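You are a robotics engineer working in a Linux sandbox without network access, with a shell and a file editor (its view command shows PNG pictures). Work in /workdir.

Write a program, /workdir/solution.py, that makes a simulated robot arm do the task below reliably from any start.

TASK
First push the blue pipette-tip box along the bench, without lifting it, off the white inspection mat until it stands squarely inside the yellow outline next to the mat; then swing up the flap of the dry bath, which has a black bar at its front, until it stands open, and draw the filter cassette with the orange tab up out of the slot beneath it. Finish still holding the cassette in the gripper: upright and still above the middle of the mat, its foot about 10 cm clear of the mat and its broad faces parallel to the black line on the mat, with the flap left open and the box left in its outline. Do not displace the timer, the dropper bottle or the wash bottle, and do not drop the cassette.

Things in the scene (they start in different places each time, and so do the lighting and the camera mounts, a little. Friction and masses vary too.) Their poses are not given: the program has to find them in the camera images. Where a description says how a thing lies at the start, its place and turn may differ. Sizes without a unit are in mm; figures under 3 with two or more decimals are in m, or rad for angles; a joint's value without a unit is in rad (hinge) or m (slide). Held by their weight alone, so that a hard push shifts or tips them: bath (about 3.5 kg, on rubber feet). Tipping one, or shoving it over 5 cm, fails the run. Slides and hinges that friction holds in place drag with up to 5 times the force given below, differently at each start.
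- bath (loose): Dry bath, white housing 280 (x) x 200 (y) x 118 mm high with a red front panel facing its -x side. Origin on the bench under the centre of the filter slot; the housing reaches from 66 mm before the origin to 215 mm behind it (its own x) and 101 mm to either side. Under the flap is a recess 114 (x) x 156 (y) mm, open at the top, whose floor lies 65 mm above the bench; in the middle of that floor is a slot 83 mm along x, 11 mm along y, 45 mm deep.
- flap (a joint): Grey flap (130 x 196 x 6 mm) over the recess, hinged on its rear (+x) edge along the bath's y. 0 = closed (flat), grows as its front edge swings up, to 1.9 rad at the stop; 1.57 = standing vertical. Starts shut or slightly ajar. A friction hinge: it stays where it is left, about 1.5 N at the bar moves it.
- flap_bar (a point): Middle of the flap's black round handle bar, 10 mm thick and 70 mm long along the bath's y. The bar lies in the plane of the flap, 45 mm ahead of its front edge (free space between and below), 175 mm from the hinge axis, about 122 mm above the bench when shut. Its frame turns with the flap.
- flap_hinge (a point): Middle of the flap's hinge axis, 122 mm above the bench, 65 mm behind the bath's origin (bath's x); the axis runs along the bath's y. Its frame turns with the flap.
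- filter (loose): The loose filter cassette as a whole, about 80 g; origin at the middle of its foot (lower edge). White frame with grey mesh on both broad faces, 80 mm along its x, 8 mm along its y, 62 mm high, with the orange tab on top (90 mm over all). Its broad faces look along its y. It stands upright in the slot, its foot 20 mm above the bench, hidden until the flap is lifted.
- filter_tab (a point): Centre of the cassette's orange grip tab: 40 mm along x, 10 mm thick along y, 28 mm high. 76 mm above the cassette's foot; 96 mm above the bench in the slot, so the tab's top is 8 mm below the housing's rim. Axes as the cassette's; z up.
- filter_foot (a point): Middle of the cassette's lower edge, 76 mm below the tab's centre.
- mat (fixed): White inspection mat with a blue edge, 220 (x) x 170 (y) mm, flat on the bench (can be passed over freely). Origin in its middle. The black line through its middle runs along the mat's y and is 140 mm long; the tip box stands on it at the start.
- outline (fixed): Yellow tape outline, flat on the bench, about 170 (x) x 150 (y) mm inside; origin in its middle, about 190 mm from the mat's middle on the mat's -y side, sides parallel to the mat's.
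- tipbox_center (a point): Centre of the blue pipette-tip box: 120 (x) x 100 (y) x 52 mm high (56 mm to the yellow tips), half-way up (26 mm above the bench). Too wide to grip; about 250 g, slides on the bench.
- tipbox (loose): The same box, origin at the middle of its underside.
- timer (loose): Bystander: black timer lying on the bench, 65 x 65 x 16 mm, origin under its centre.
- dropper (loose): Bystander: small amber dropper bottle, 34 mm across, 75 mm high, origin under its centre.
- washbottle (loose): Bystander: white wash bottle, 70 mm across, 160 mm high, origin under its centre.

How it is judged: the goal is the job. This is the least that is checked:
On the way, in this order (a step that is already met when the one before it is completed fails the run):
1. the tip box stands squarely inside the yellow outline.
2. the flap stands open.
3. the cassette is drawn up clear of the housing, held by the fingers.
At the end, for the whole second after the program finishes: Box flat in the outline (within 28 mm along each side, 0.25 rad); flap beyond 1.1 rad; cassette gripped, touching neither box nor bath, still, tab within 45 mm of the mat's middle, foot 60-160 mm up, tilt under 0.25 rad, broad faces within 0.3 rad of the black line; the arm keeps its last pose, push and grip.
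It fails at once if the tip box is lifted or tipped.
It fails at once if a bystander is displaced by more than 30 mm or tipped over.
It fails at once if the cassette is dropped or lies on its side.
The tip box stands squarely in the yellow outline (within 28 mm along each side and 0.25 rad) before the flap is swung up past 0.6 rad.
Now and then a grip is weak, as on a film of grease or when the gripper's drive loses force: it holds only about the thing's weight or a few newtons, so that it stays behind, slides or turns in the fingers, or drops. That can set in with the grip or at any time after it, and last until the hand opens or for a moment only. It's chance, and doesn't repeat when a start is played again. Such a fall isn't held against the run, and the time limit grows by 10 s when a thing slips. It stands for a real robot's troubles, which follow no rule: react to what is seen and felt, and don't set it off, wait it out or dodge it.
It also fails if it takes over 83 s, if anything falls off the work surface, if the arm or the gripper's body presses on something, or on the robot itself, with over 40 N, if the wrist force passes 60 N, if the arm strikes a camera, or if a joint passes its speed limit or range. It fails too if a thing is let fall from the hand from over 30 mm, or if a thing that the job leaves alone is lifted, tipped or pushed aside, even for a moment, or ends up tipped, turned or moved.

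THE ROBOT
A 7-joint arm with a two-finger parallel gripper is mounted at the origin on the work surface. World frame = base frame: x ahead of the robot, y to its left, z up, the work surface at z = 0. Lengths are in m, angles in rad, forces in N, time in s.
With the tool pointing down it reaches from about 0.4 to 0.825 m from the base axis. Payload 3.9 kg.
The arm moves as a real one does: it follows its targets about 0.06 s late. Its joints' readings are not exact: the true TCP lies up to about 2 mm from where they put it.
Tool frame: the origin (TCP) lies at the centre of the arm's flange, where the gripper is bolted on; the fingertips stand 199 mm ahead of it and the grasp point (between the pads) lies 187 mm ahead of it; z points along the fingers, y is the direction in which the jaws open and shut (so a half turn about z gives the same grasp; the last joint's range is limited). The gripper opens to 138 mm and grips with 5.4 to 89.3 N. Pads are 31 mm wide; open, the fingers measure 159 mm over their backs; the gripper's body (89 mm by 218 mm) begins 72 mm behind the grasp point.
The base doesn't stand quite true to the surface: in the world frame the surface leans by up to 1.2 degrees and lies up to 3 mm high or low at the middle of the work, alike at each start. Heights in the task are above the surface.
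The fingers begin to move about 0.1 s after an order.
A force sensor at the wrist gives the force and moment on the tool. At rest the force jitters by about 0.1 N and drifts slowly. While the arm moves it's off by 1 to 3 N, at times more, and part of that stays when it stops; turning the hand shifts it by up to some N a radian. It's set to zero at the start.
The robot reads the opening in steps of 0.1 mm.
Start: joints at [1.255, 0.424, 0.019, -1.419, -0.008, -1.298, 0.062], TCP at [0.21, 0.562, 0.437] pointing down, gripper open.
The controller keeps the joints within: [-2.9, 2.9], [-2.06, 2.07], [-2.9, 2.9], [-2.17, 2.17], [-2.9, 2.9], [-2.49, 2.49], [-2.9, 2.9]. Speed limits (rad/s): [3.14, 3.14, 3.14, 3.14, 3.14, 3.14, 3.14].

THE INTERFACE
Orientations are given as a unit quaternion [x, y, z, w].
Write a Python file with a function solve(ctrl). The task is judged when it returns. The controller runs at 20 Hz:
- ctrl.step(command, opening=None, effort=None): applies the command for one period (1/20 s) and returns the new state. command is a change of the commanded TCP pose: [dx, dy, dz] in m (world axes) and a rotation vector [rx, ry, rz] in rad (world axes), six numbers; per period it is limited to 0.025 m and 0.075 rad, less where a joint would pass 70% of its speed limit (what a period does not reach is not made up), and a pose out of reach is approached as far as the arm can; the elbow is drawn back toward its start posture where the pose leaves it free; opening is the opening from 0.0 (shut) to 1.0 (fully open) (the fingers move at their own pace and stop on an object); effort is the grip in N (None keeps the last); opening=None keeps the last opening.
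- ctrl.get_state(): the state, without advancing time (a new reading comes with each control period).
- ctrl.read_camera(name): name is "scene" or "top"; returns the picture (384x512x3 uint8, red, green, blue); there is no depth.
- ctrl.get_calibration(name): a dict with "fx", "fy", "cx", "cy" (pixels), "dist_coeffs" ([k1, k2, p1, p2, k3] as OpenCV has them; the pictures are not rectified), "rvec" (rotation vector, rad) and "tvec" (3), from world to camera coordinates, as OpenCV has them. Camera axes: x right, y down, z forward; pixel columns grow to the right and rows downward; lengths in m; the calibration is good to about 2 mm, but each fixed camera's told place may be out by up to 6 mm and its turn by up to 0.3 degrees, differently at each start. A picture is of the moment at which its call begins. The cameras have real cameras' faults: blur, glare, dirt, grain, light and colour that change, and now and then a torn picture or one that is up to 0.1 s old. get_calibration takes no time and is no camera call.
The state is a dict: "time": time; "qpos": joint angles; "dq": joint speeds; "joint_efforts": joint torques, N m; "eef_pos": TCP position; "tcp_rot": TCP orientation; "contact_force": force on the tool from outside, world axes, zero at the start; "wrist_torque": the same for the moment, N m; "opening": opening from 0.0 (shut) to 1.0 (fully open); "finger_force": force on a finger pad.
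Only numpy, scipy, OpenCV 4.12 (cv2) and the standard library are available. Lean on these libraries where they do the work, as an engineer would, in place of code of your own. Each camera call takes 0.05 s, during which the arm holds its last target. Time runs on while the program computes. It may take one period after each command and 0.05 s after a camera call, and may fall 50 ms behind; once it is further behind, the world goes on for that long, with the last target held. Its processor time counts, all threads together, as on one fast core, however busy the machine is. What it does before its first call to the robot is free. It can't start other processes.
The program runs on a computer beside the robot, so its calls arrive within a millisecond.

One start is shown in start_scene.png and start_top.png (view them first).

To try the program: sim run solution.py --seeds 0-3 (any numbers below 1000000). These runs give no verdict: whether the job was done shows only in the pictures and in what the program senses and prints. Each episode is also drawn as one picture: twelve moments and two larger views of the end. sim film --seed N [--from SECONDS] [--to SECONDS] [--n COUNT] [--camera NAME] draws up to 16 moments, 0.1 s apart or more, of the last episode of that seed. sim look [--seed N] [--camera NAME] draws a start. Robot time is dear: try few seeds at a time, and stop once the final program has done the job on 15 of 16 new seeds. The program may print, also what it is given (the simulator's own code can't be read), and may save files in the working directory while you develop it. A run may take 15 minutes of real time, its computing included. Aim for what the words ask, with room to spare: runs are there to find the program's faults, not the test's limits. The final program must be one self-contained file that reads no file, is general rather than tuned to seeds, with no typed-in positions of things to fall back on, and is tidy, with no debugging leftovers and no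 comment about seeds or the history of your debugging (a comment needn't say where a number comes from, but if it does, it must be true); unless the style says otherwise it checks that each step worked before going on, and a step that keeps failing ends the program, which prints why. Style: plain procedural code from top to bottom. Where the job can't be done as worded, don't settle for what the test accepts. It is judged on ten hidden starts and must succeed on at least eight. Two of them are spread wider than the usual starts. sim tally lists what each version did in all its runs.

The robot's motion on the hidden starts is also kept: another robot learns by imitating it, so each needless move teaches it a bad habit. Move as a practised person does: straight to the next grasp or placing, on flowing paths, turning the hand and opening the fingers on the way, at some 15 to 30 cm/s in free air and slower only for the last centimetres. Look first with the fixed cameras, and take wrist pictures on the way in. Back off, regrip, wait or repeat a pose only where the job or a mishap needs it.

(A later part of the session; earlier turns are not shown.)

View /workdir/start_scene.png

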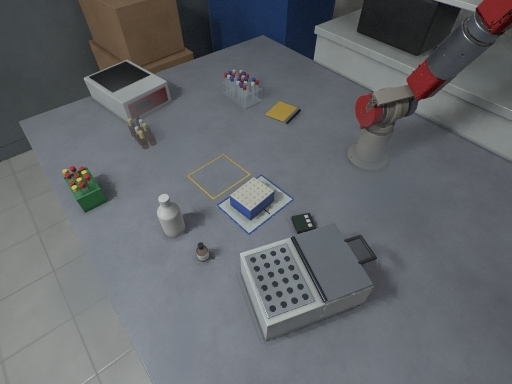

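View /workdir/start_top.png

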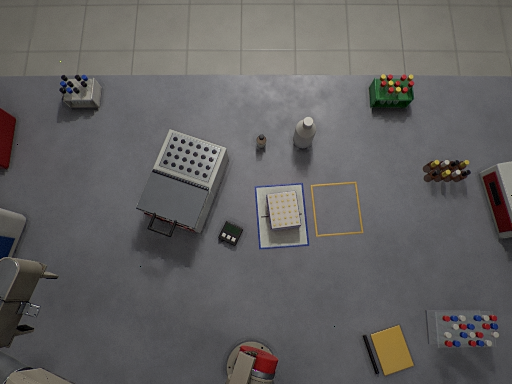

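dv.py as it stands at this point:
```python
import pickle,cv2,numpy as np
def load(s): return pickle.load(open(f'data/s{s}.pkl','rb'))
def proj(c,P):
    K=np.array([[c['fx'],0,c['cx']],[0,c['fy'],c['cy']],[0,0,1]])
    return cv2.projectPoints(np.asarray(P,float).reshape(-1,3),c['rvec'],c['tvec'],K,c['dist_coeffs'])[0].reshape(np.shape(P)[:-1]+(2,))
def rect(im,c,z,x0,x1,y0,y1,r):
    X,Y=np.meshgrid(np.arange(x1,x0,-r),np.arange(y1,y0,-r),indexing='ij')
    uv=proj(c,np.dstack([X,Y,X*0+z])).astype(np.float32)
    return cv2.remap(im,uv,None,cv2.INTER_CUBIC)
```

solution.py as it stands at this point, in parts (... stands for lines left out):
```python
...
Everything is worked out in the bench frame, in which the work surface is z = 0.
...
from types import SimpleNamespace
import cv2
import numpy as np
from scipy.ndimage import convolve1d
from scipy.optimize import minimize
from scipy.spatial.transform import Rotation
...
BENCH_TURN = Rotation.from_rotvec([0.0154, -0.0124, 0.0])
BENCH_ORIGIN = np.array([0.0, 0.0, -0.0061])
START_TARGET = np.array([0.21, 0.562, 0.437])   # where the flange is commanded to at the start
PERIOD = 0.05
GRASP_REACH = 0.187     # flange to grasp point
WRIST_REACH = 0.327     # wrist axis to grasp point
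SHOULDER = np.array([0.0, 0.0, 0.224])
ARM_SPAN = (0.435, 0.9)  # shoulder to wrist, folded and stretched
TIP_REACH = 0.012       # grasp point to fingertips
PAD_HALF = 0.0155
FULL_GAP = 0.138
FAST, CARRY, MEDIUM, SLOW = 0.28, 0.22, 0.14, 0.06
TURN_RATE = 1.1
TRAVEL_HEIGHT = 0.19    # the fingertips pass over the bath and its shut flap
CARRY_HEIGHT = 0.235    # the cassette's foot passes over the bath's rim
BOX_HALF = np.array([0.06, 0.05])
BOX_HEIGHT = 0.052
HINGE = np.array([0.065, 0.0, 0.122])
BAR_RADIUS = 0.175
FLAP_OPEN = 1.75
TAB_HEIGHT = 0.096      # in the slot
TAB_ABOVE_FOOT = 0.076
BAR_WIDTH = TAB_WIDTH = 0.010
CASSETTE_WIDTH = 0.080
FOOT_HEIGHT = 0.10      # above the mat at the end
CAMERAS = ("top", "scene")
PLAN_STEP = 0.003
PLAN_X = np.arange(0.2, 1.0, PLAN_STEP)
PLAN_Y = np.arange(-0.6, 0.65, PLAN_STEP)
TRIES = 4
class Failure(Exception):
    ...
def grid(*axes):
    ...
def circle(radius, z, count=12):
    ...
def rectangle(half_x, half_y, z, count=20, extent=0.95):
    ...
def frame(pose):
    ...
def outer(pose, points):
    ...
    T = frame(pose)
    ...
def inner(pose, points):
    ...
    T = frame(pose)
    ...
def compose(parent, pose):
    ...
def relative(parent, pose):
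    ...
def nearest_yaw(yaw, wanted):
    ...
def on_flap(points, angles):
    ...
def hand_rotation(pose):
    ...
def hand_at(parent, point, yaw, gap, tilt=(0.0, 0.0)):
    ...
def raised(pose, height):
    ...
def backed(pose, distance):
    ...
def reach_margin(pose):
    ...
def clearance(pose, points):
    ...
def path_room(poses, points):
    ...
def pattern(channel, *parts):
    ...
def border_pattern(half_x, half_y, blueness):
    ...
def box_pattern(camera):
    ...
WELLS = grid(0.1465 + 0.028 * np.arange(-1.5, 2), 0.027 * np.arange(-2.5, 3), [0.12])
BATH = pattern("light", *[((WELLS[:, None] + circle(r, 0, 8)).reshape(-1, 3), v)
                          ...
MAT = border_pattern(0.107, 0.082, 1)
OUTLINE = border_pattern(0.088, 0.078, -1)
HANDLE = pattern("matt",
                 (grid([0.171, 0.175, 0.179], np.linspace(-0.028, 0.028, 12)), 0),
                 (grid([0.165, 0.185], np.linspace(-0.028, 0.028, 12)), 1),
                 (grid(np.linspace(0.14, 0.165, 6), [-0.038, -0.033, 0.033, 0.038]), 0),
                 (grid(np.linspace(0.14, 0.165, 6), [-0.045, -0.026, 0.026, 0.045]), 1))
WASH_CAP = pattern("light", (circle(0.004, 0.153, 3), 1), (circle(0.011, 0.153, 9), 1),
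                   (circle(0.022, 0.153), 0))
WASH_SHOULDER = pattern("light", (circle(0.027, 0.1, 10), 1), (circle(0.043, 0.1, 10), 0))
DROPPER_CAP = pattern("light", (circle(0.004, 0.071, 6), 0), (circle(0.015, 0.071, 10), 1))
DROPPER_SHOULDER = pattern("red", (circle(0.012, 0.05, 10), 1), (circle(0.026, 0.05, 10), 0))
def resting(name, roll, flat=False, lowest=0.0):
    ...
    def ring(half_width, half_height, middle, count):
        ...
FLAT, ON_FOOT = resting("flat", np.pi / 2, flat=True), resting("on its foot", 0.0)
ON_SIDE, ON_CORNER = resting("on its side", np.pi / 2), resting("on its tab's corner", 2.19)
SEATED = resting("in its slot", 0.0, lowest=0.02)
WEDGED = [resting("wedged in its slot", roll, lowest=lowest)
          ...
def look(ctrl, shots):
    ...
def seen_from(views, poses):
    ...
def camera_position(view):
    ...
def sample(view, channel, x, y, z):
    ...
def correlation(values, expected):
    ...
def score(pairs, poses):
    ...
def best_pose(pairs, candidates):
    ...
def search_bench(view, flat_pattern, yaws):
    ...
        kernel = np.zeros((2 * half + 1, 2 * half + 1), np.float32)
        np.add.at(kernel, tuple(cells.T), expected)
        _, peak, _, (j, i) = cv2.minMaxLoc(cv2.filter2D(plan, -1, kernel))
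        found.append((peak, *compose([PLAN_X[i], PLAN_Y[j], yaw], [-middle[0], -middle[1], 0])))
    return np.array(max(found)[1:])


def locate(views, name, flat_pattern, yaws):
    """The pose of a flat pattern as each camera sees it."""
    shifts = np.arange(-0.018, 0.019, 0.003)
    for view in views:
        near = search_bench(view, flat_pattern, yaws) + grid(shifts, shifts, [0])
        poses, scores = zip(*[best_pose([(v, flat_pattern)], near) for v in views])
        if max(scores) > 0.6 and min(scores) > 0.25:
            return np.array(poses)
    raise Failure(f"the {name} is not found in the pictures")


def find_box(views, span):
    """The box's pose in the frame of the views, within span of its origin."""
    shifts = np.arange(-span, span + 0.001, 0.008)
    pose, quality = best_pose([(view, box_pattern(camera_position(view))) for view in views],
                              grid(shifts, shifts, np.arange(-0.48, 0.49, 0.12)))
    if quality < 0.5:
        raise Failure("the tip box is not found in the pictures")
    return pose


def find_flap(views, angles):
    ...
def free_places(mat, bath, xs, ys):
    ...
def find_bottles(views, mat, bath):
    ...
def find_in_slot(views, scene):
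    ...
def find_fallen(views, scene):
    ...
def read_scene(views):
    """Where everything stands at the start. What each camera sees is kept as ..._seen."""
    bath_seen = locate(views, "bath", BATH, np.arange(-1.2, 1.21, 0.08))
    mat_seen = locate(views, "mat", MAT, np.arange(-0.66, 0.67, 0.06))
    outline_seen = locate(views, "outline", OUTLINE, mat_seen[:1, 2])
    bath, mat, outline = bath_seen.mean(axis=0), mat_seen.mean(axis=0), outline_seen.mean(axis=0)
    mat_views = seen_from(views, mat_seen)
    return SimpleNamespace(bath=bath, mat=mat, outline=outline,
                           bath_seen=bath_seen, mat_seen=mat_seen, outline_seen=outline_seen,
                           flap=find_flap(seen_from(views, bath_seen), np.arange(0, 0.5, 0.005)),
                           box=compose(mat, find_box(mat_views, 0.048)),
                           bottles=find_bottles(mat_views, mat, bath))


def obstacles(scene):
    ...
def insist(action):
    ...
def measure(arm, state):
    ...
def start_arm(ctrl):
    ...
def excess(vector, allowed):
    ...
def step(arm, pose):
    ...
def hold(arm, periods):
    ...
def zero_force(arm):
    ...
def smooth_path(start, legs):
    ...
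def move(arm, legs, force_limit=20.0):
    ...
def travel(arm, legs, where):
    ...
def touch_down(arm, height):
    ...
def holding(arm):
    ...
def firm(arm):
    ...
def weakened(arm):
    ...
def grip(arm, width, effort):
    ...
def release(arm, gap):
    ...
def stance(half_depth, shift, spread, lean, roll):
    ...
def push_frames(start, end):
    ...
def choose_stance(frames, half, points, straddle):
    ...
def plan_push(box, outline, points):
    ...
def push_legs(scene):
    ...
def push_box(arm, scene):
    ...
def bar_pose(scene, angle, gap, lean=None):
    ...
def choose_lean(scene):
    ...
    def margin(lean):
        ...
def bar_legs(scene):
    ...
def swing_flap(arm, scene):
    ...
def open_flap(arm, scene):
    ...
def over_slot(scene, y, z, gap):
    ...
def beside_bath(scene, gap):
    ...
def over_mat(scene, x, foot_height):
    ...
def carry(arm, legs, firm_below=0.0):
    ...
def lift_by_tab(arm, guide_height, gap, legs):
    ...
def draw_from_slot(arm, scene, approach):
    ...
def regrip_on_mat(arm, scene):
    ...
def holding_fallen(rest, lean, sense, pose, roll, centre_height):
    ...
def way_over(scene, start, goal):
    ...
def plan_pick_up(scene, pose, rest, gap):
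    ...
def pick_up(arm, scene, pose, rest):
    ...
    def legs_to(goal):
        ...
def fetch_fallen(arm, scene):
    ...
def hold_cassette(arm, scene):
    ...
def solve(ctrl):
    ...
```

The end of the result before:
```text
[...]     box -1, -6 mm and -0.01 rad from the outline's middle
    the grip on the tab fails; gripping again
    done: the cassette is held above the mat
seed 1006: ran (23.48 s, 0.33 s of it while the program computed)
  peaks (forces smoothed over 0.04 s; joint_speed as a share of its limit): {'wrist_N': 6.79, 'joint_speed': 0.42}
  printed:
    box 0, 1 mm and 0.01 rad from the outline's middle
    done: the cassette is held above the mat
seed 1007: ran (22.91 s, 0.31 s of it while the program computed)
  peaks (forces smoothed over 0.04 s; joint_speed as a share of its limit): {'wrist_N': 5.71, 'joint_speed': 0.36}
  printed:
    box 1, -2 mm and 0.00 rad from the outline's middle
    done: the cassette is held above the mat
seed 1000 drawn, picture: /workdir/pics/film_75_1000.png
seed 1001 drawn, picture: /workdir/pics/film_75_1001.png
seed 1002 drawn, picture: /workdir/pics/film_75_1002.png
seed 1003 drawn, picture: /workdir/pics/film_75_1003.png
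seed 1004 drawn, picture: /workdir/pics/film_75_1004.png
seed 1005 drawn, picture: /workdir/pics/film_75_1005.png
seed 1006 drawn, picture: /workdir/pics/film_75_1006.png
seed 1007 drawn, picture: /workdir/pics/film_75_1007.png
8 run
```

```bash
cd /workdir; sim run solution.py --seeds 1008-1015 | grep -v "printed\|drawn"; sim tally solution.py | tail -4; python3 - <<'E'
import cv2,glob,numpy as np
T=[]
for s in range(1000,1016):
    im=cv2.imread(sorted(glob.glob(f'pics/film_*_{s}.png'))[-1])[675:]
    t=np.hstack([im[100:320,130:470],im[130:350,750:1060]]);t=cv2.resize(t,None,fx=1.5,fy=1.5,interpolation=cv2.INTER_CUBIC);cv2.putText(t,str(s),(4,22),0,.8,(0,255,255),2);T.append(t)
for k in(0,1):cv2.imwrite(f'z{k+1}.png',np.vstack([np.hstack(T[8*k+2*i:8*k+2*i+2]) for i in range(4)]))
E
```

View /workdir/z1.png

View /workdir/z2.png

```text
seed 1008: ran (24.54 s, 0.34 s of it while the program computed)
  peaks (forces smoothed over 0.04 s; joint_speed as a share of its limit): {'wrist_N': 6.89, 'joint_speed': 0.39}
    box 1, 2 mm and 0.00 rad from the outline's middle
    done: the cassette is held above the mat
seed 1009: ran (22.02 s, 0.33 s of it while the program computed)
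  peaks (forces smoothed over 0.04 s; joint_speed as a share of its limit): {'wrist_N': 5.19, 'joint_speed': 0.43}
    box -1, -1 mm and 0.02 rad from the outline's middle
    done: the cassette is held above the mat
seed 1010: ran (24.56 s, 0.36 s of it while the program computed)
  peaks (forces smoothed over 0.04 s; joint_speed as a share of its limit): {'wrist_N': 6.35, 'joint_speed': 0.33}
    box 2, -1 mm and 0.02 rad from the outline's middle
    done: the cassette is held above the mat
seed 1011: ran (22.51 s, 0.36 s of it while the program computed)
  peaks (forces smoothed over 0.04 s; joint_speed as a share of its limit): {'wrist_N': 7.02, 'joint_speed': 0.38}
    box -1, 0 mm and 0.01 rad from the outline's middle
    done: the cassette is held above the mat
seed 1012: ran (22.08 s, 0.58 s of it while the program computed)
  peaks (forces smoothed over 0.04 s; joint_speed as a share of its limit): {'wrist_N': 6.59, 'joint_speed': 0.41}
    box -4, 1 mm and 0.04 rad from the outline's middle
    done: the cassette is held above the mat
seed 1013: ran (21.29 s, 0.29 s of it while the program computed)
  peaks (forces smoothed over 0.04 s; joint_speed as a share of its limit): {'wrist_N': 7.54, 'joint_speed': 0.5}
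    box -1, -3 mm and 0.01 rad from the outline's middle
    done: the cassette is held above the mat
seed 1014: ran (21.97 s, 0.33 s of it while the program computed)
  peaks (forces smoothed over 0.04 s; joint_speed as a share of its limit): {'wrist_N': 5.64, 'joint_speed': 0.44}
    box 3, -1 mm and 0.01 rad from the outline's middle
    done: the cassette is held above the mat
seed 1015: ran (24.35 s, 0.3 s of it while the program computed)
  peaks (forces smoothed over 0.04 s; joint_speed as a share of its limit): {'wrist_N': 7.91, 'joint_speed': 0.42}
    box 2, 3 mm and 0.01 rad from the outline's middle
    done: the cassette is held above the mat
8 run
version 19, dev.py: 1 runs, on seeds 21; peak wrist force 7 N, highest fall 0 mm, largest shift of a thing to be left alone 0 mm
version 20, dev.py: 2 runs, on seeds 15,17; peak wrist force 9 N, highest fall 24 mm, largest shift of a thing to be left alone 0 mm
version 21, dev.py: 1 runs, on seeds 15; peak wrist force 10 N, highest fall 23 mm, largest shift of a thing to be left alone 0 mm
version 22, solution.py as it stands: 16 runs, on seeds 1000-1015; peak wrist force 10 N, highest fall 0 mm, largest shift of a thing to be left alone 0 mm
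```

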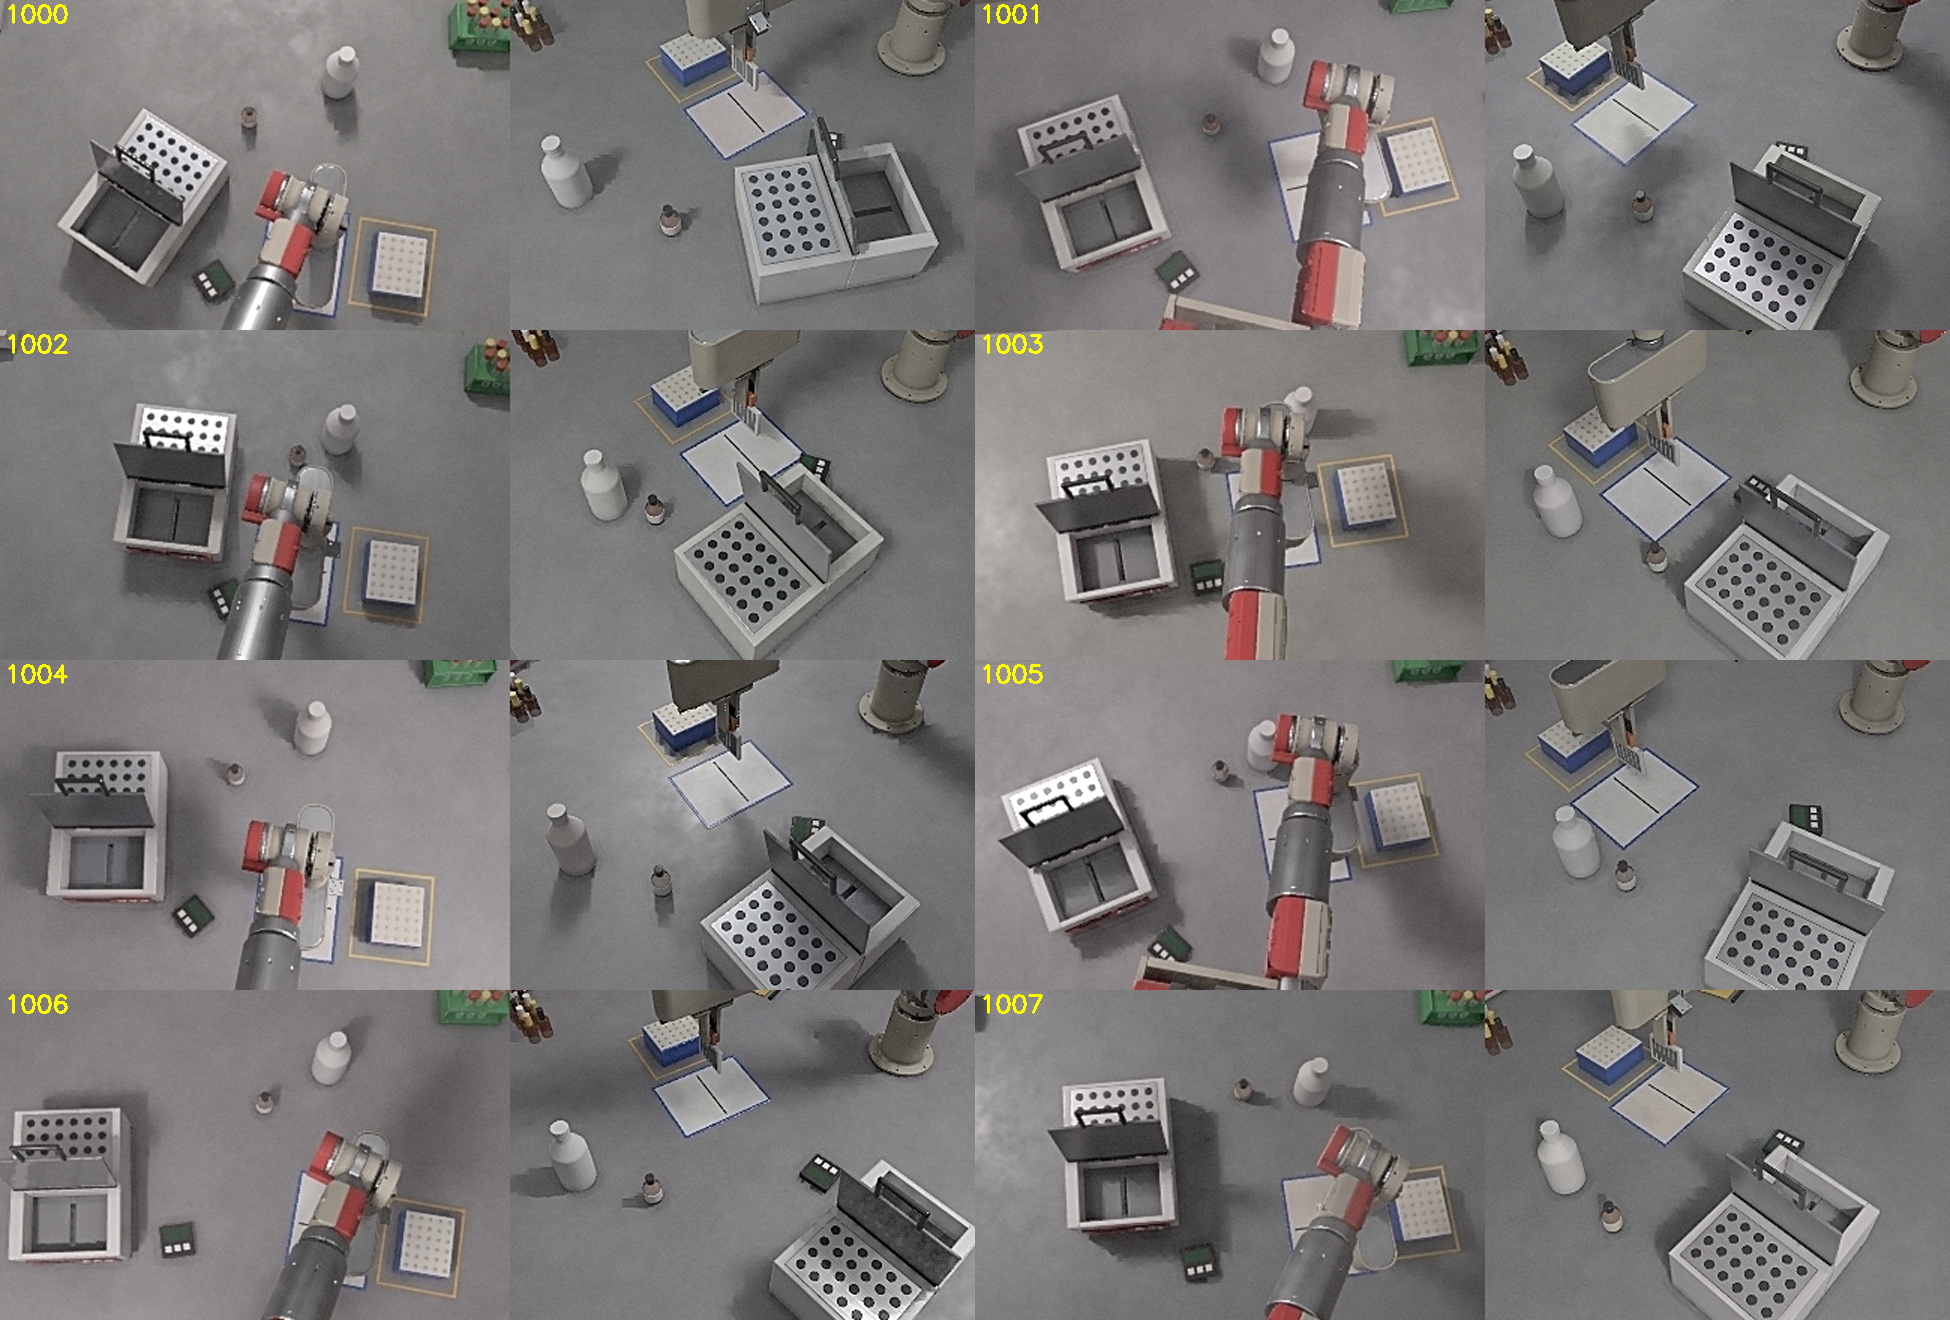

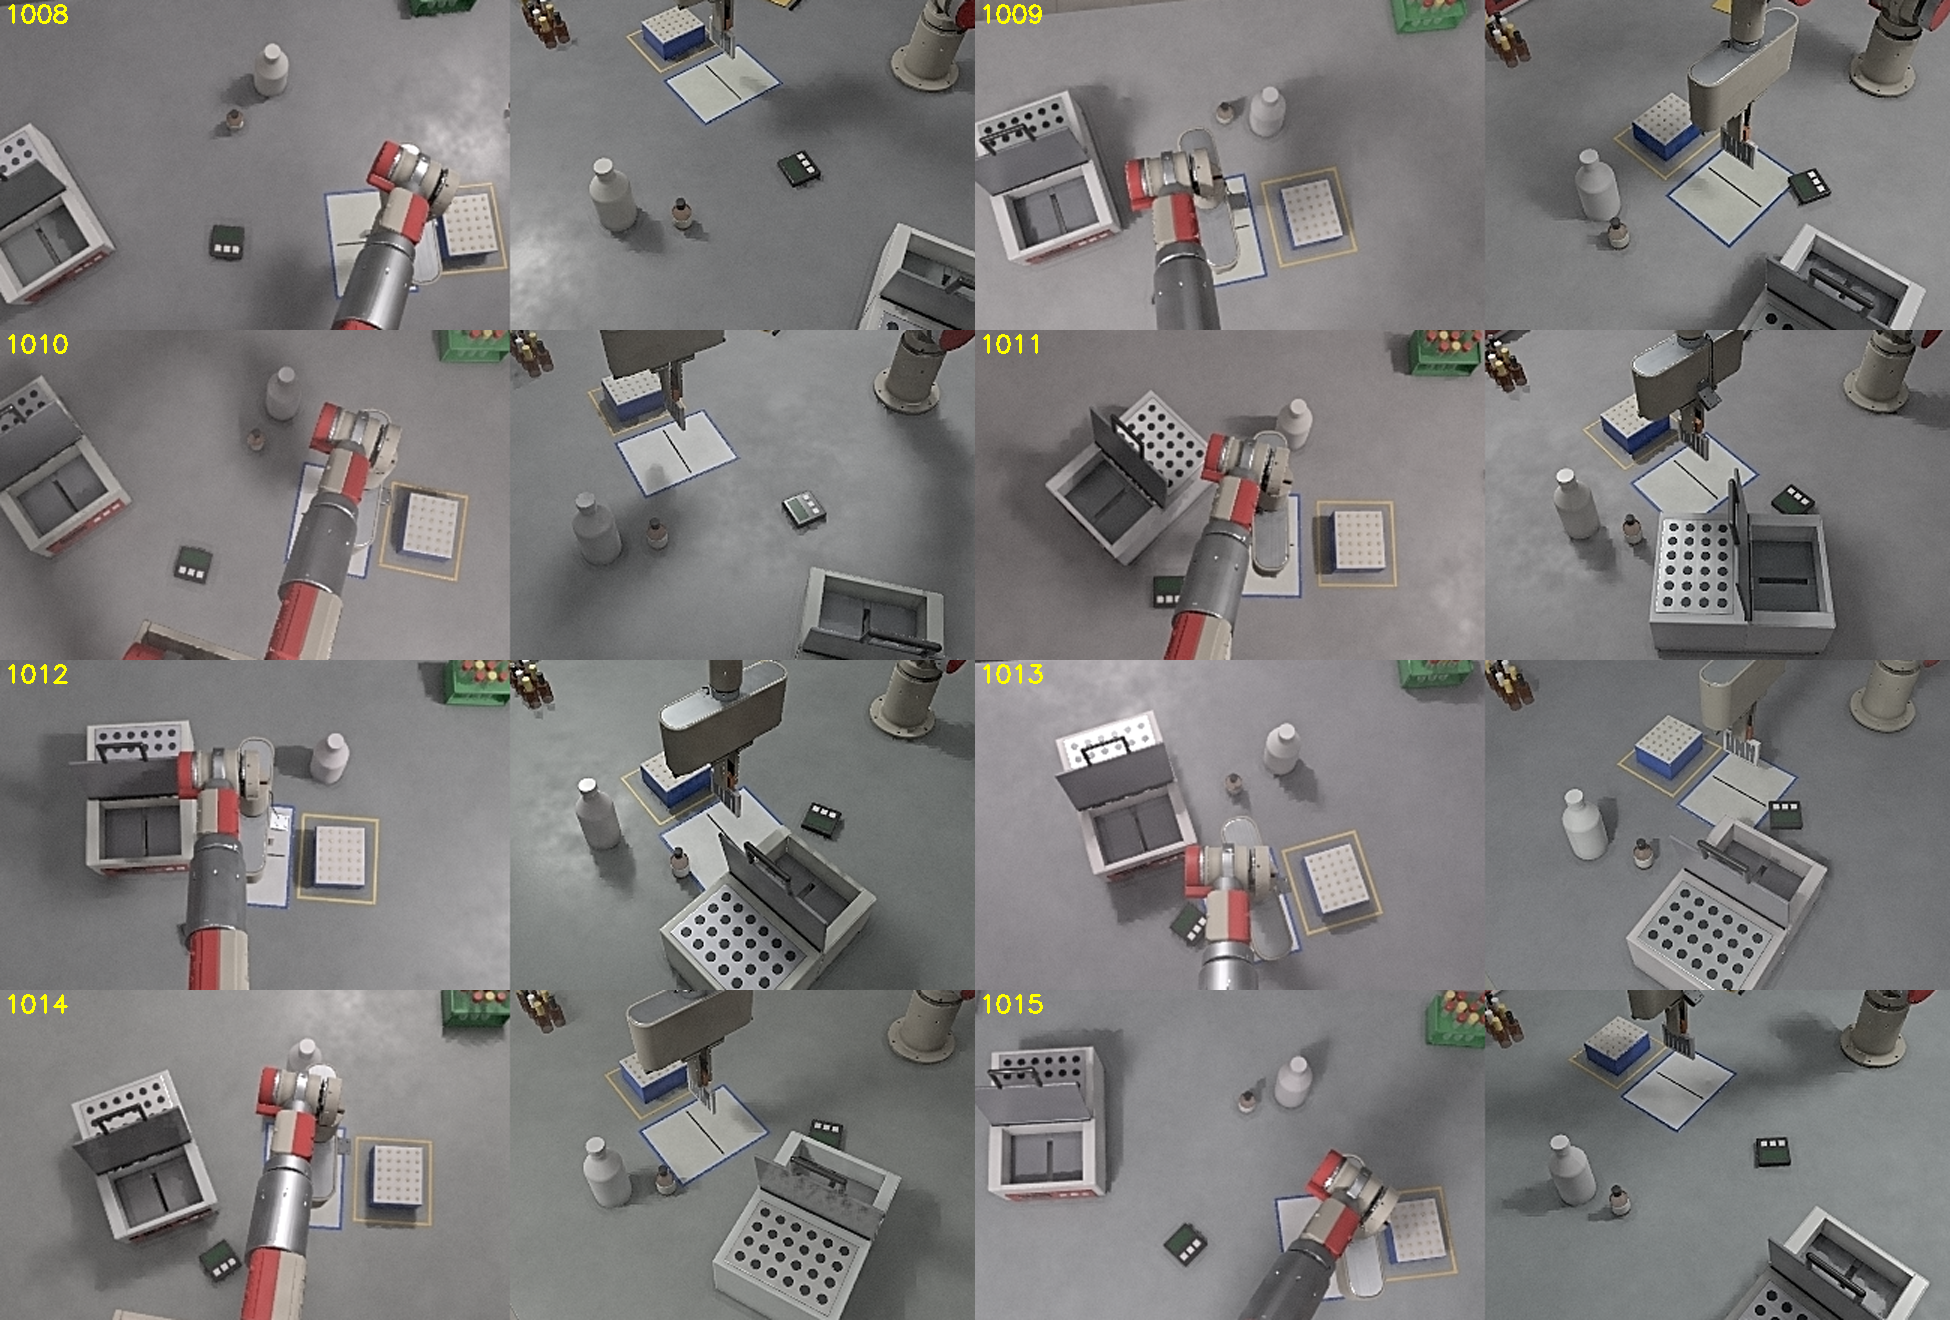

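```bash
cd /workdir; sim tally | cut -c1-170; python3 - <<'E'
from dv import *;import solution as S
for b in([.56,.42,.55],[.62,.40,.6],[.66,.42,.7],[.66,.3,.6]):
    uv=np.array([proj(load(s)['cal_scene'],S.outer(b,S.WELLS)) for s in range(24)]);print(b,'share of wells in view, worst camera mount',(uv[...,1]<380).mean(1).min().round(2),'median',np.median((uv[...,1]<380).mean(1)))
E
rm -rf dev.py sdbg.py z1.png z2.png m_*.png __pycache__; grep -n "open(\|seed\|DBG" solution.py
```

```text
versions 1-10: 51 runs
version 11, dev.py: 1 runs, on seeds 19; peak wrist force 8 N, highest fall 0 mm, largest shift of a thing to be left alone 0 mm
version 12, dev.py: 1 runs, on seeds 10; peak wrist force 7 N, highest fall 5 mm, largest shift of a thing to be left alone 0 mm
version 13, dev.py: 1 runs, on seeds 11; peak wrist force 9 N, highest fall 0 mm, largest shift of a thing to be left alone 0 mm
version 14, dev.py: 1 runs, on seeds 15; peak wrist force 9 N, highest fall 23 mm, largest shift of a thing to be left alone 0 mm
version 15, dev.py: 2 runs, on seeds 15,17; peak wrist force 25 N, highest fall 24 mm, largest shift of a thing to be left alone 0 mm
version 16, dev.py: 1 runs, on seeds 20; peak wrist force 10 N, highest fall 1 mm, largest shift of a thing to be left alone 0 mm
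version 17, dev.py: 1 runs, on seeds 15; peak wrist force 9 N, highest fall 20 mm, largest shift of a thing to be left alone 0 mm
version 18, dev.py: 4 runs, on seeds 100-103; peak wrist force 9 N, highest fall 0 mm, largest shift of a thing to be left alone 0 mm
version 19, dev.py: 1 runs, on seeds 21; peak wrist force 7 N, highest fall 0 mm, largest shift of a thing to be left alone 0 mm
version 20, dev.py: 2 runs, on seeds 15,17; peak wrist force 9 N, highest fall 24 mm, largest shift of a thing to be left alone 0 mm
version 21, dev.py: 1 runs, on seeds 15; peak wrist force 10 N, highest fall 23 mm, largest shift of a thing to be left alone 0 mm
version 22, solution.py as it stands: 16 runs, on seeds 1000-1015; peak wrist force 10 N, highest fall 0 mm, largest shift of a thing to be left alone 0 mm
[0.56, 0.42, 0.55] share of wells in view, worst camera mount 0.29 median 0.5208333333333333
[0.62, 0.4, 0.6] share of wells in view, worst camera mount 0.08 median 0.29166666666666663
[0.66, 0.42, 0.7] share of wells in view, worst camera mount 0.0 median 0.0
[0.66, 0.3, 0.6] share of wells in view, worst camera mount 0.5 median 0.7083333333333334
```

```bash
cd /workdir; cp solution.py prev.py; python3 - <<'E'
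s=open('solution.py').read()
a=s.index('def locate');b=s.index('def find_box')
s=s[:a]+'''def locate(views, name, flat_pattern, yaws, offsets, span, least):
    """The pose of a flat pattern as each camera sees it, within span of where the cameras' known
    offsets put it. A camera that scores less than least takes the pose over from the other."""
    shifts = np.arange(-span, span + 0.001, 0.003)
    for view, own in zip(views, offsets):
        near = search_bench(view, flat_pattern, yaws) - own + grid(shifts, shifts, [0])
        poses, scores = zip(*[best_pose([(v, flat_pattern)], near + offset) for v, offset in zip(views, offsets)])
        best = np.argmax(scores)
        if scores[best] > 0.65:
            return np.where(np.c_[list(scores)] > least, poses, poses[best] - offsets[best] + offsets)
    raise Failure(f"the {name} is not found in the pictures")


'''+s[b:]
a=s.index('    bath_seen = locate');b=s.index('    bath, mat, outline = bath_seen')
s=s[:a]+'''    mat_seen = locate(views, "mat", MAT, np.arange(-0.66, 0.67, 0.06), np.zeros((2, 3)), 0.018, 0.3)
    offsets = (mat_seen - mat_seen.mean(axis=0)) * [1, 1, 0]
    bath_seen = locate(views, "bath", BATH, np.arange(-1.2, 1.21, 0.08), offsets, 0.009, 0.6)
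    outline_seen = locate(views, "outline", OUTLINE, mat_seen[:1, 2], offsets, 0.009, 0.3)
'''+s[b:]
open('solution.py','w').write(s)
E
cat > t8.py <<'E'
import solution as S,prev
from dv import *
np.set_printoptions(precision=1,suppress=True,linewidth=200)
class C:
    def __init__(s,d,cut=None):s.d=d;s.cut=cut
    def get_calibration(s,n):return s.d['cal_'+n]
    def read_camera(s,n):
        im=s.d[n][0].copy()
        if n=='scene' and s.cut is not None:
            m=np.zeros(im.shape[:2],np.uint8);cv2.fillConvexPoly(m,cv2.convexHull(np.int32(proj(s.d['cal_scene'],s.cut))),1);im[m>0]=120
        return im
R=[]
for s in range(24):
    d=load(s);a=prev.read_scene(prev.look(C(d),1));r=[]
    for x0 in(None,.147,.119,.08):
        cut=None if x0 is None else S.outer(a.bath,S.grid([x0,.23],[-.11,.11],[.12]))
        b=S.read_scene(S.look(C(d,cut),1))
        r+=[np.abs(b.bath-a.bath)[:2].max()*1e3,abs(b.flap-a.flap)*175]
        if x0 is None:r+=[max(np.abs(b.outline-a.outline)[:2].max(),np.abs(b.box-a.box)[:2].max())*1e3]
    R.append(r)
print('bath,flap,outline/box change (mm) uncut; then bath,flap with 2, 1, 0 rows visible\n',np.max(R,0),np.mean(R,0))
E
python3 t8.py
```

```text
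bath,flap,outline/box change (mm) uncut; then bath,flap with 2, 1, 0 rows visible
 [1.1 1.7 0.1 2.  6.1 3.5 7.  3.5 7. ] [0.1 0.3 0.  0.6 1.5 1.1 2.4 1.1 2.4]
```

```bash
cd /workdir; sim run solution.py --seeds 2000-2007 | grep -v "printed\|drawn"; sim run solution.py --seeds 2008-2015 | grep -v "printed\|drawn"; sim tally solution.py | tail -1; python3 - <<'E'
import cv2,glob,numpy as np
T=[]
for s in range(2000,2016):
    im=cv2.imread(sorted(glob.glob(f'pics/film_*_{s}.png'))[-1])[675:]
    t=np.hstack([im[100:320,130:470],im[130:350,750:1060]]);t=cv2.resize(t,None,fx=1.5,fy=1.5,interpolation=cv2.INTER_CUBIC);cv2.putText(t,str(s),(4,22),0,.8,(0,255,255),2);T.append(t)
for k in(0,1):cv2.imwrite(f'z{k+1}.png',np.vstack([np.hstack(T[8*k+2*i:8*k+2*i+2]) for i in range(4)]))
E
```

View /workdir/z1.png

View /workdir/z2.png

```text
seed 2000: ran (21.92 s, 0.32 s of it while the program computed)
  peaks (forces smoothed over 0.04 s; joint_speed as a share of its limit): {'wrist_N': 6.26, 'joint_speed': 0.45}
    box -1, 4 mm and 0.03 rad from the outline's middle
    done: the cassette is held above the mat
seed 2001: ran (22.83 s, 0.33 s of it while the program computed)
  peaks (forces smoothed over 0.04 s; joint_speed as a share of its limit): {'wrist_N': 9.51, 'joint_speed': 0.33}
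    box 0, 4 mm and 0.00 rad from the outline's middle
    done: the cassette is held above the mat
seed 2002: ran (23.28 s, 0.33 s of it while the program computed)
  peaks (forces smoothed over 0.04 s; joint_speed as a share of its limit): {'wrist_N': 6.04, 'joint_speed': 0.37}
    box -0, -2 mm and 0.01 rad from the outline's middle
    done: the cassette is held above the mat
seed 2003: ran (23.99 s, 0.34 s of it while the program computed)
  peaks (forces smoothed over 0.04 s; joint_speed as a share of its limit): {'wrist_N': 8.75, 'joint_speed': 0.32}
    box 1, 1 mm and 0.01 rad from the outline's middle
    done: the cassette is held above the mat
seed 2004: ran (24.43 s, 0.33 s of it while the program computed)
  peaks (forces smoothed over 0.04 s; joint_speed as a share of its limit): {'wrist_N': 7.01, 'joint_speed': 0.35}
    box 2, 1 mm and 0.02 rad from the outline's middle
    done: the cassette is held above the mat
seed 2005: ran (22.38 s, 0.33 s of it while the program computed)
  peaks (forces smoothed over 0.04 s; joint_speed as a share of its limit): {'wrist_N': 7.52, 'joint_speed': 0.44}
    box 0, 6 mm and -0.00 rad from the outline's middle
    done: the cassette is held above the mat
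seed 2006: ran (21.92 s, 0.33 s of it while the program computed)
  peaks (forces smoothed over 0.04 s; joint_speed as a share of its limit): {'wrist_N': 10.47, 'joint_speed': 0.37}
    box -2, -3 mm and 0.00 rad from the outline's middle
    done: the cassette is held above the mat
seed 2007: ran (23.52 s, 0.32 s of it while the program computed)
  peaks (forces smoothed over 0.04 s; joint_speed as a share of its limit): {'wrist_N': 4.31, 'joint_speed': 0.37}
    box 2, 1 mm and 0.00 rad from the outline's middle
    done: the cassette is held above the mat
8 run
seed 2008: ran (22.26 s, 0.31 s of it while the program computed)
  peaks (forces smoothed over 0.04 s; joint_speed as a share of its limit): {'wrist_N': 6.36, 'joint_speed': 0.36}
    box -1, -0 mm and 0.02 rad from the outline's middle
    done: the cassette is held above the mat
seed 2009: ran (23.47 s, 0.33 s of it while the program computed)
  peaks (forces smoothed over 0.04 s; joint_speed as a share of its limit): {'wrist_N': 8.43, 'joint_speed': 0.42}
    box -1, -0 mm and -0.01 rad from the outline's middle
    done: the cassette is held above the mat
seed 2010: ran (23.98 s, 0.33 s of it while the program computed)
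  peaks (forces smoothed over 0.04 s; joint_speed as a share of its limit): {'wrist_N': 7.77, 'joint_speed': 0.35}
    box -0, 3 mm and 0.02 rad from the outline's middle
    done: the cassette is held above the mat
seed 2011: ran (22.71 s, 0.31 s of it while the program computed)
  peaks (forces smoothed over 0.04 s; joint_speed as a share of its limit): {'wrist_N': 8.73, 'joint_speed': 0.36}
    box 4, 0 mm and 0.01 rad from the outline's middle
    done: the cassette is held above the mat
seed 2012: ran (23.45 s, 0.3 s of it while the program computed)
  peaks (forces smoothed over 0.04 s; joint_speed as a share of its limit): {'wrist_N': 6.63, 'joint_speed': 0.42}
    box 2, 1 mm and 0.00 rad from the outline's middle
    done: the cassette is held above the mat
seed 2013: ran (22.5 s, 0.3 s of it while the program computed)
  peaks (forces smoothed over 0.04 s; joint_speed as a share of its limit): {'wrist_N': 5.48, 'joint_speed': 0.36}
    box 0, -3 mm and 0.01 rad from the outline's middle
    done: the cassette is held above the mat
seed 2014: ran (22.29 s, 0.34 s of it while the program computed)
  peaks (forces smoothed over 0.04 s; joint_speed as a share of its limit): {'wrist_N': 7.82, 'joint_speed': 0.45}
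    box 1, -7 mm and -0.00 rad from the outline's middle
    done: the cassette is held above the mat
seed 2015: ran (21.12 s, 0.57 s of it while the program computed)
  peaks (forces smoothed over 0.04 s; joint_speed as a share of its limit): {'wrist_N': 8.19, 'joint_speed': 0.43}
    box -3, -2 mm and -0.02 rad from the outline's middle
    done: the cassette is held above the mat
8 run
version 23, solution.py as it stands: 16 runs, on seeds 2000-2015; peak wrist force 10 N, highest fall 0 mm, largest shift of a thing to be left alone 0 mm
```

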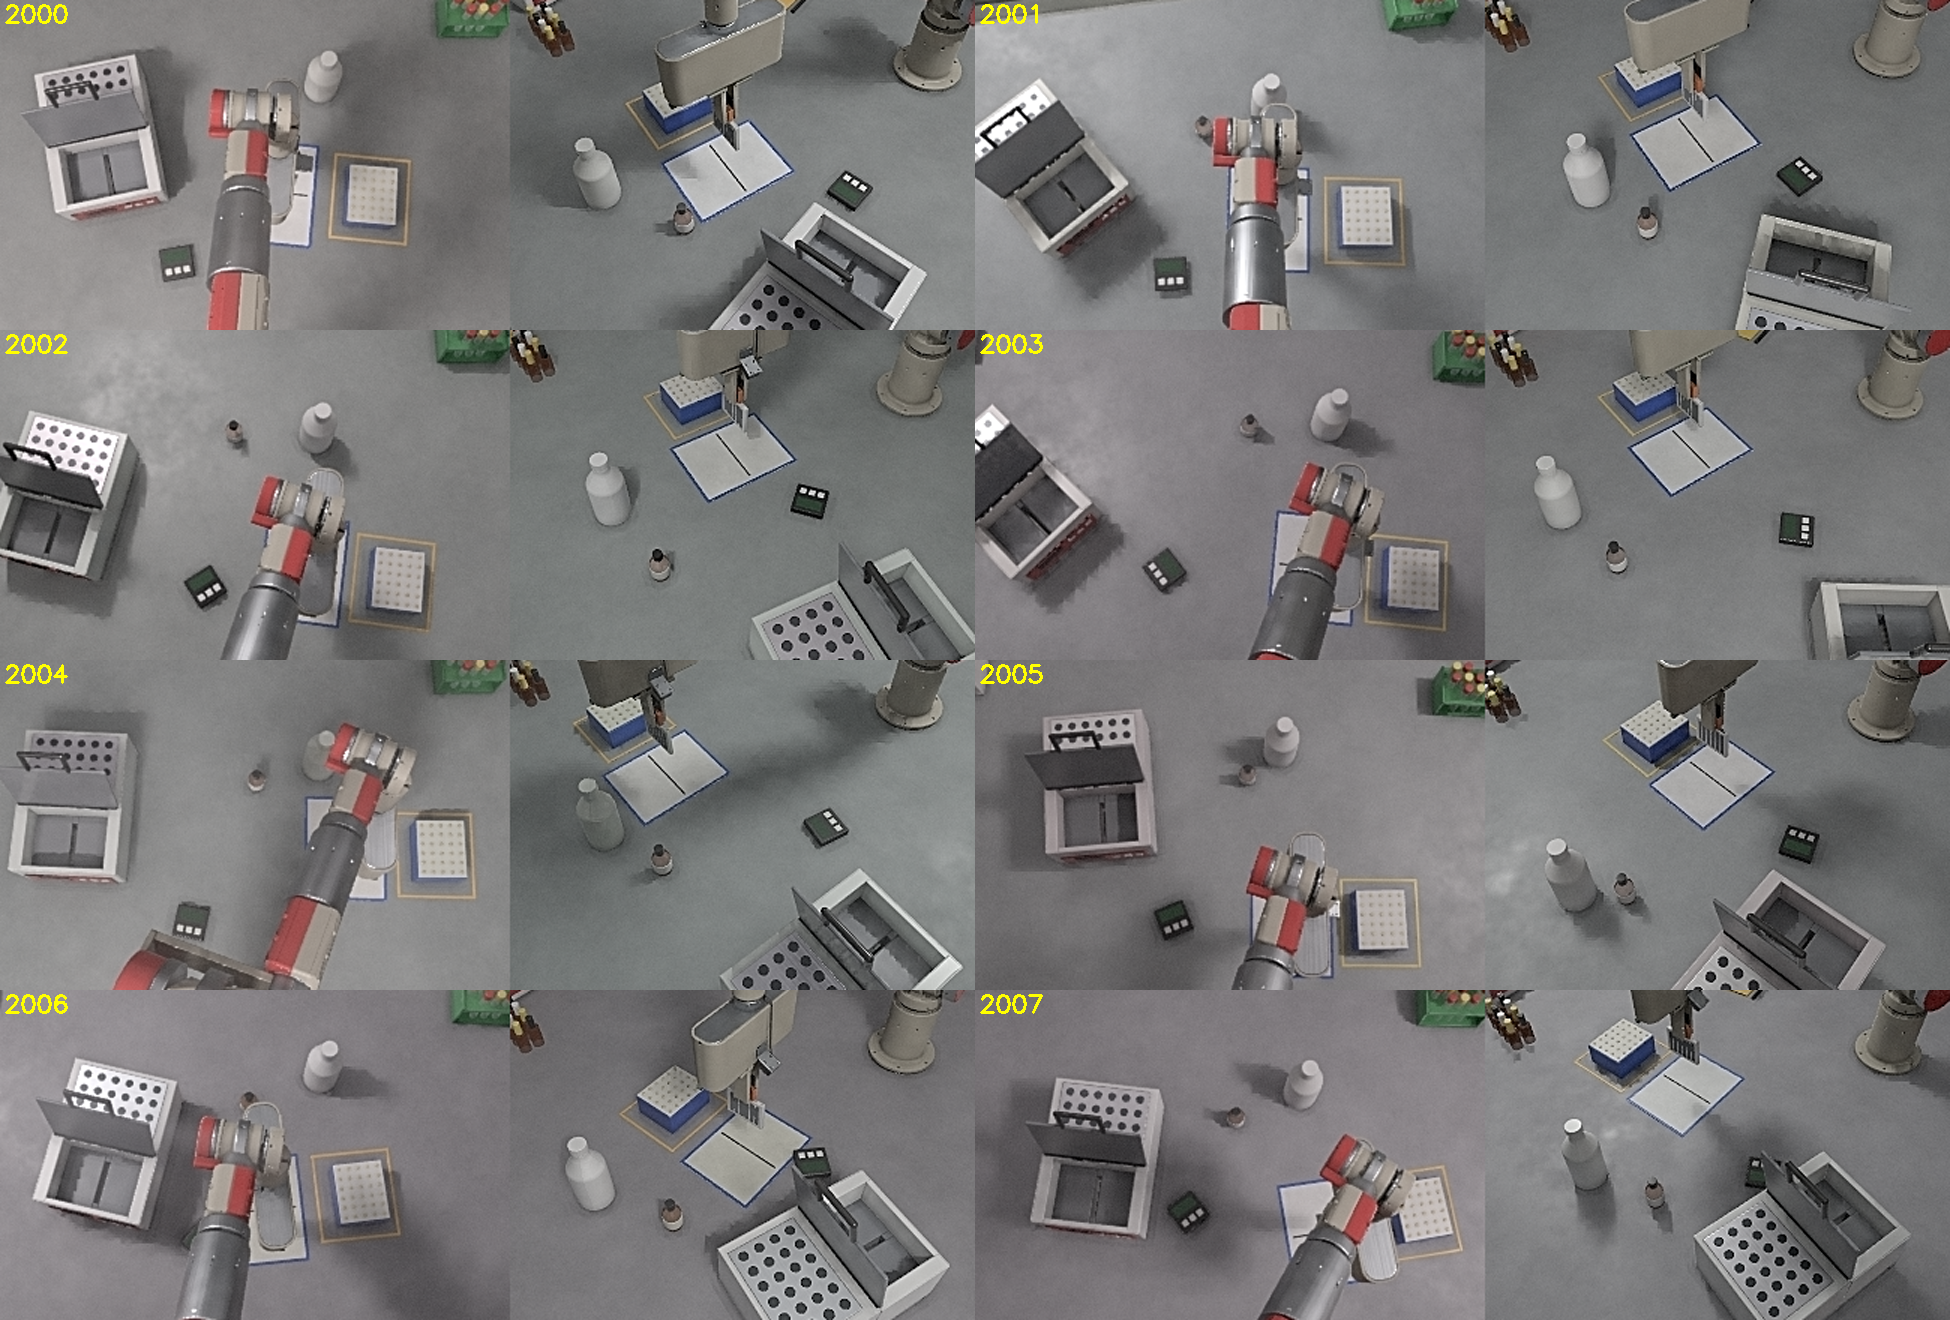

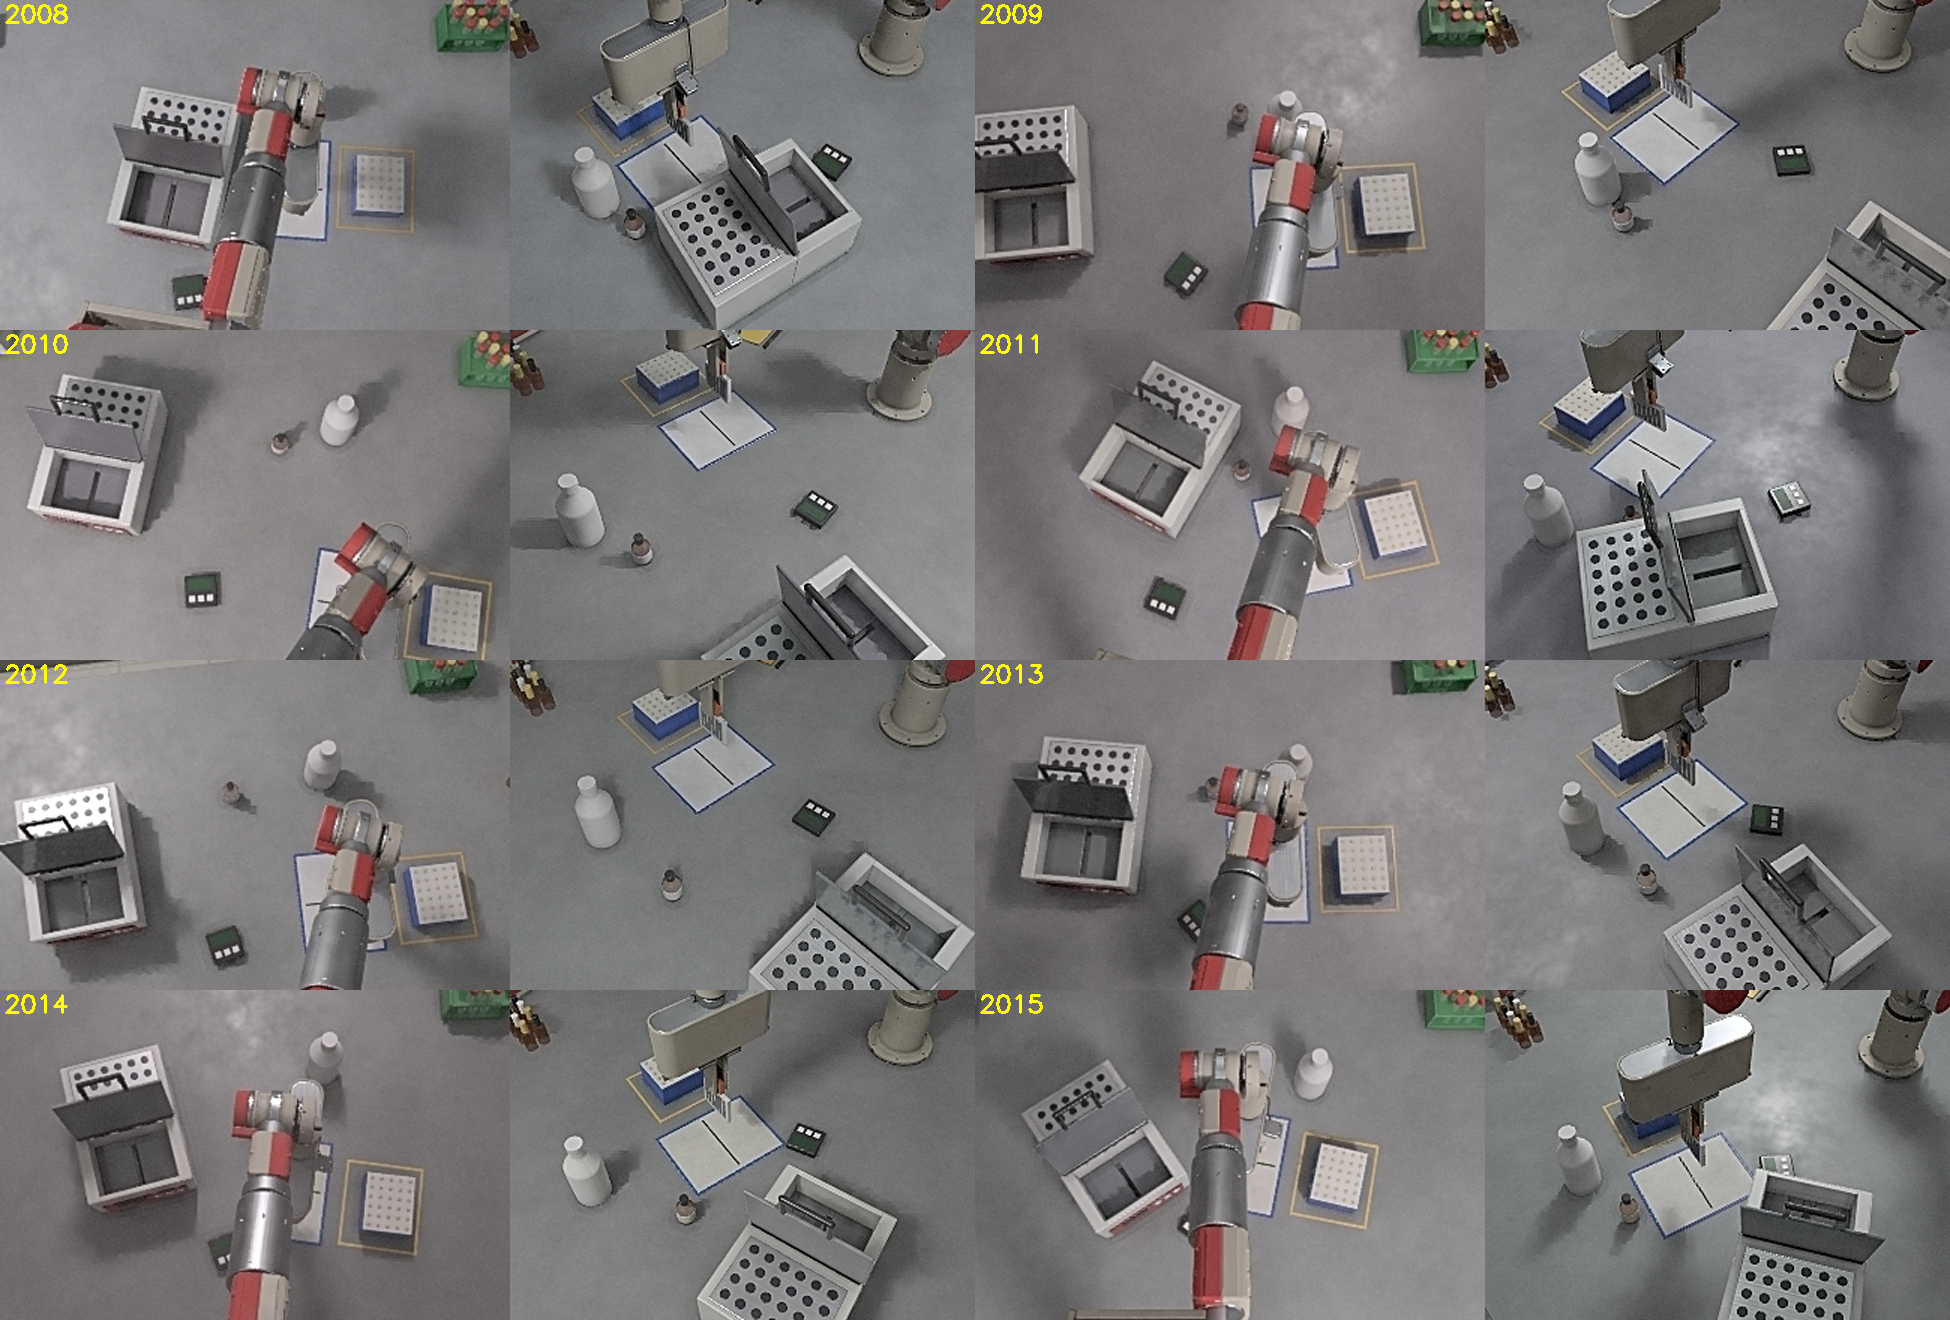

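```bash
cd /workdir && python3 -c "import ast;ast.parse(open('solution.py').read());print('parses')"; wc -l solution.py; grep -nE "^(import|from) " solution.py; grep -niE "seed|imwrite|imread|[^_a-z]open\(|np\.(save|load)|debug" solution.py; sim tally | tail -40
```

```text
parses
902 solution.py
7:from types import SimpleNamespace
9:import cv2
10:import numpy as np
11:from scipy.ndimage import convolve1d
12:from scipy.optimize import minimize
13:from scipy.spatial.transform import Rotation
versions 1-11: 52 runs
version 12, dev.py: 1 runs, on seeds 10; peak wrist force 7 N, highest fall 5 mm, largest shift of a thing to be left alone 0 mm
version 13, dev.py: 1 runs, on seeds 11; peak wrist force 9 N, highest fall 0 mm, largest shift of a thing to be left alone 0 mm
version 14, dev.py: 1 runs, on seeds 15; peak wrist force 9 N, highest fall 23 mm, largest shift of a thing to be left alone 0 mm
version 15, dev.py: 2 runs, on seeds 15,17; peak wrist force 25 N, highest fall 24 mm, largest shift of a thing to be left alone 0 mm
version 16, dev.py: 1 runs, on seeds 20; peak wrist force 10 N, highest fall 1 mm, largest shift of a thing to be left alone 0 mm
version 17, dev.py: 1 runs, on seeds 15; peak wrist force 9 N, highest fall 20 mm, largest shift of a thing to be left alone 0 mm
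version 18, dev.py: 4 runs, on seeds 100-103; peak wrist force 9 N, highest fall 0 mm, largest shift of a thing to be left alone 0 mm
version 19, dev.py: 1 runs, on seeds 21; peak wrist force 7 N, highest fall 0 mm, largest shift of a thing to be left alone 0 mm
version 20, dev.py: 2 runs, on seeds 15,17; peak wrist force 9 N, highest fall 24 mm, largest shift of a thing to be left alone 0 mm
version 21, dev.py: 1 runs, on seeds 15; peak wrist force 10 N, highest fall 23 mm, largest shift of a thing to be left alone 0 mm
version 22, solution.py: 16 runs, on seeds 1000-1015; peak wrist force 10 N, highest fall 0 mm, largest shift of a thing to be left alone 0 mm
version 23, solution.py as it stands: 16 runs, on seeds 2000-2015; peak wrist force 10 N, highest fall 0 mm, largest shift of a thing to be left alone 0 mm
```

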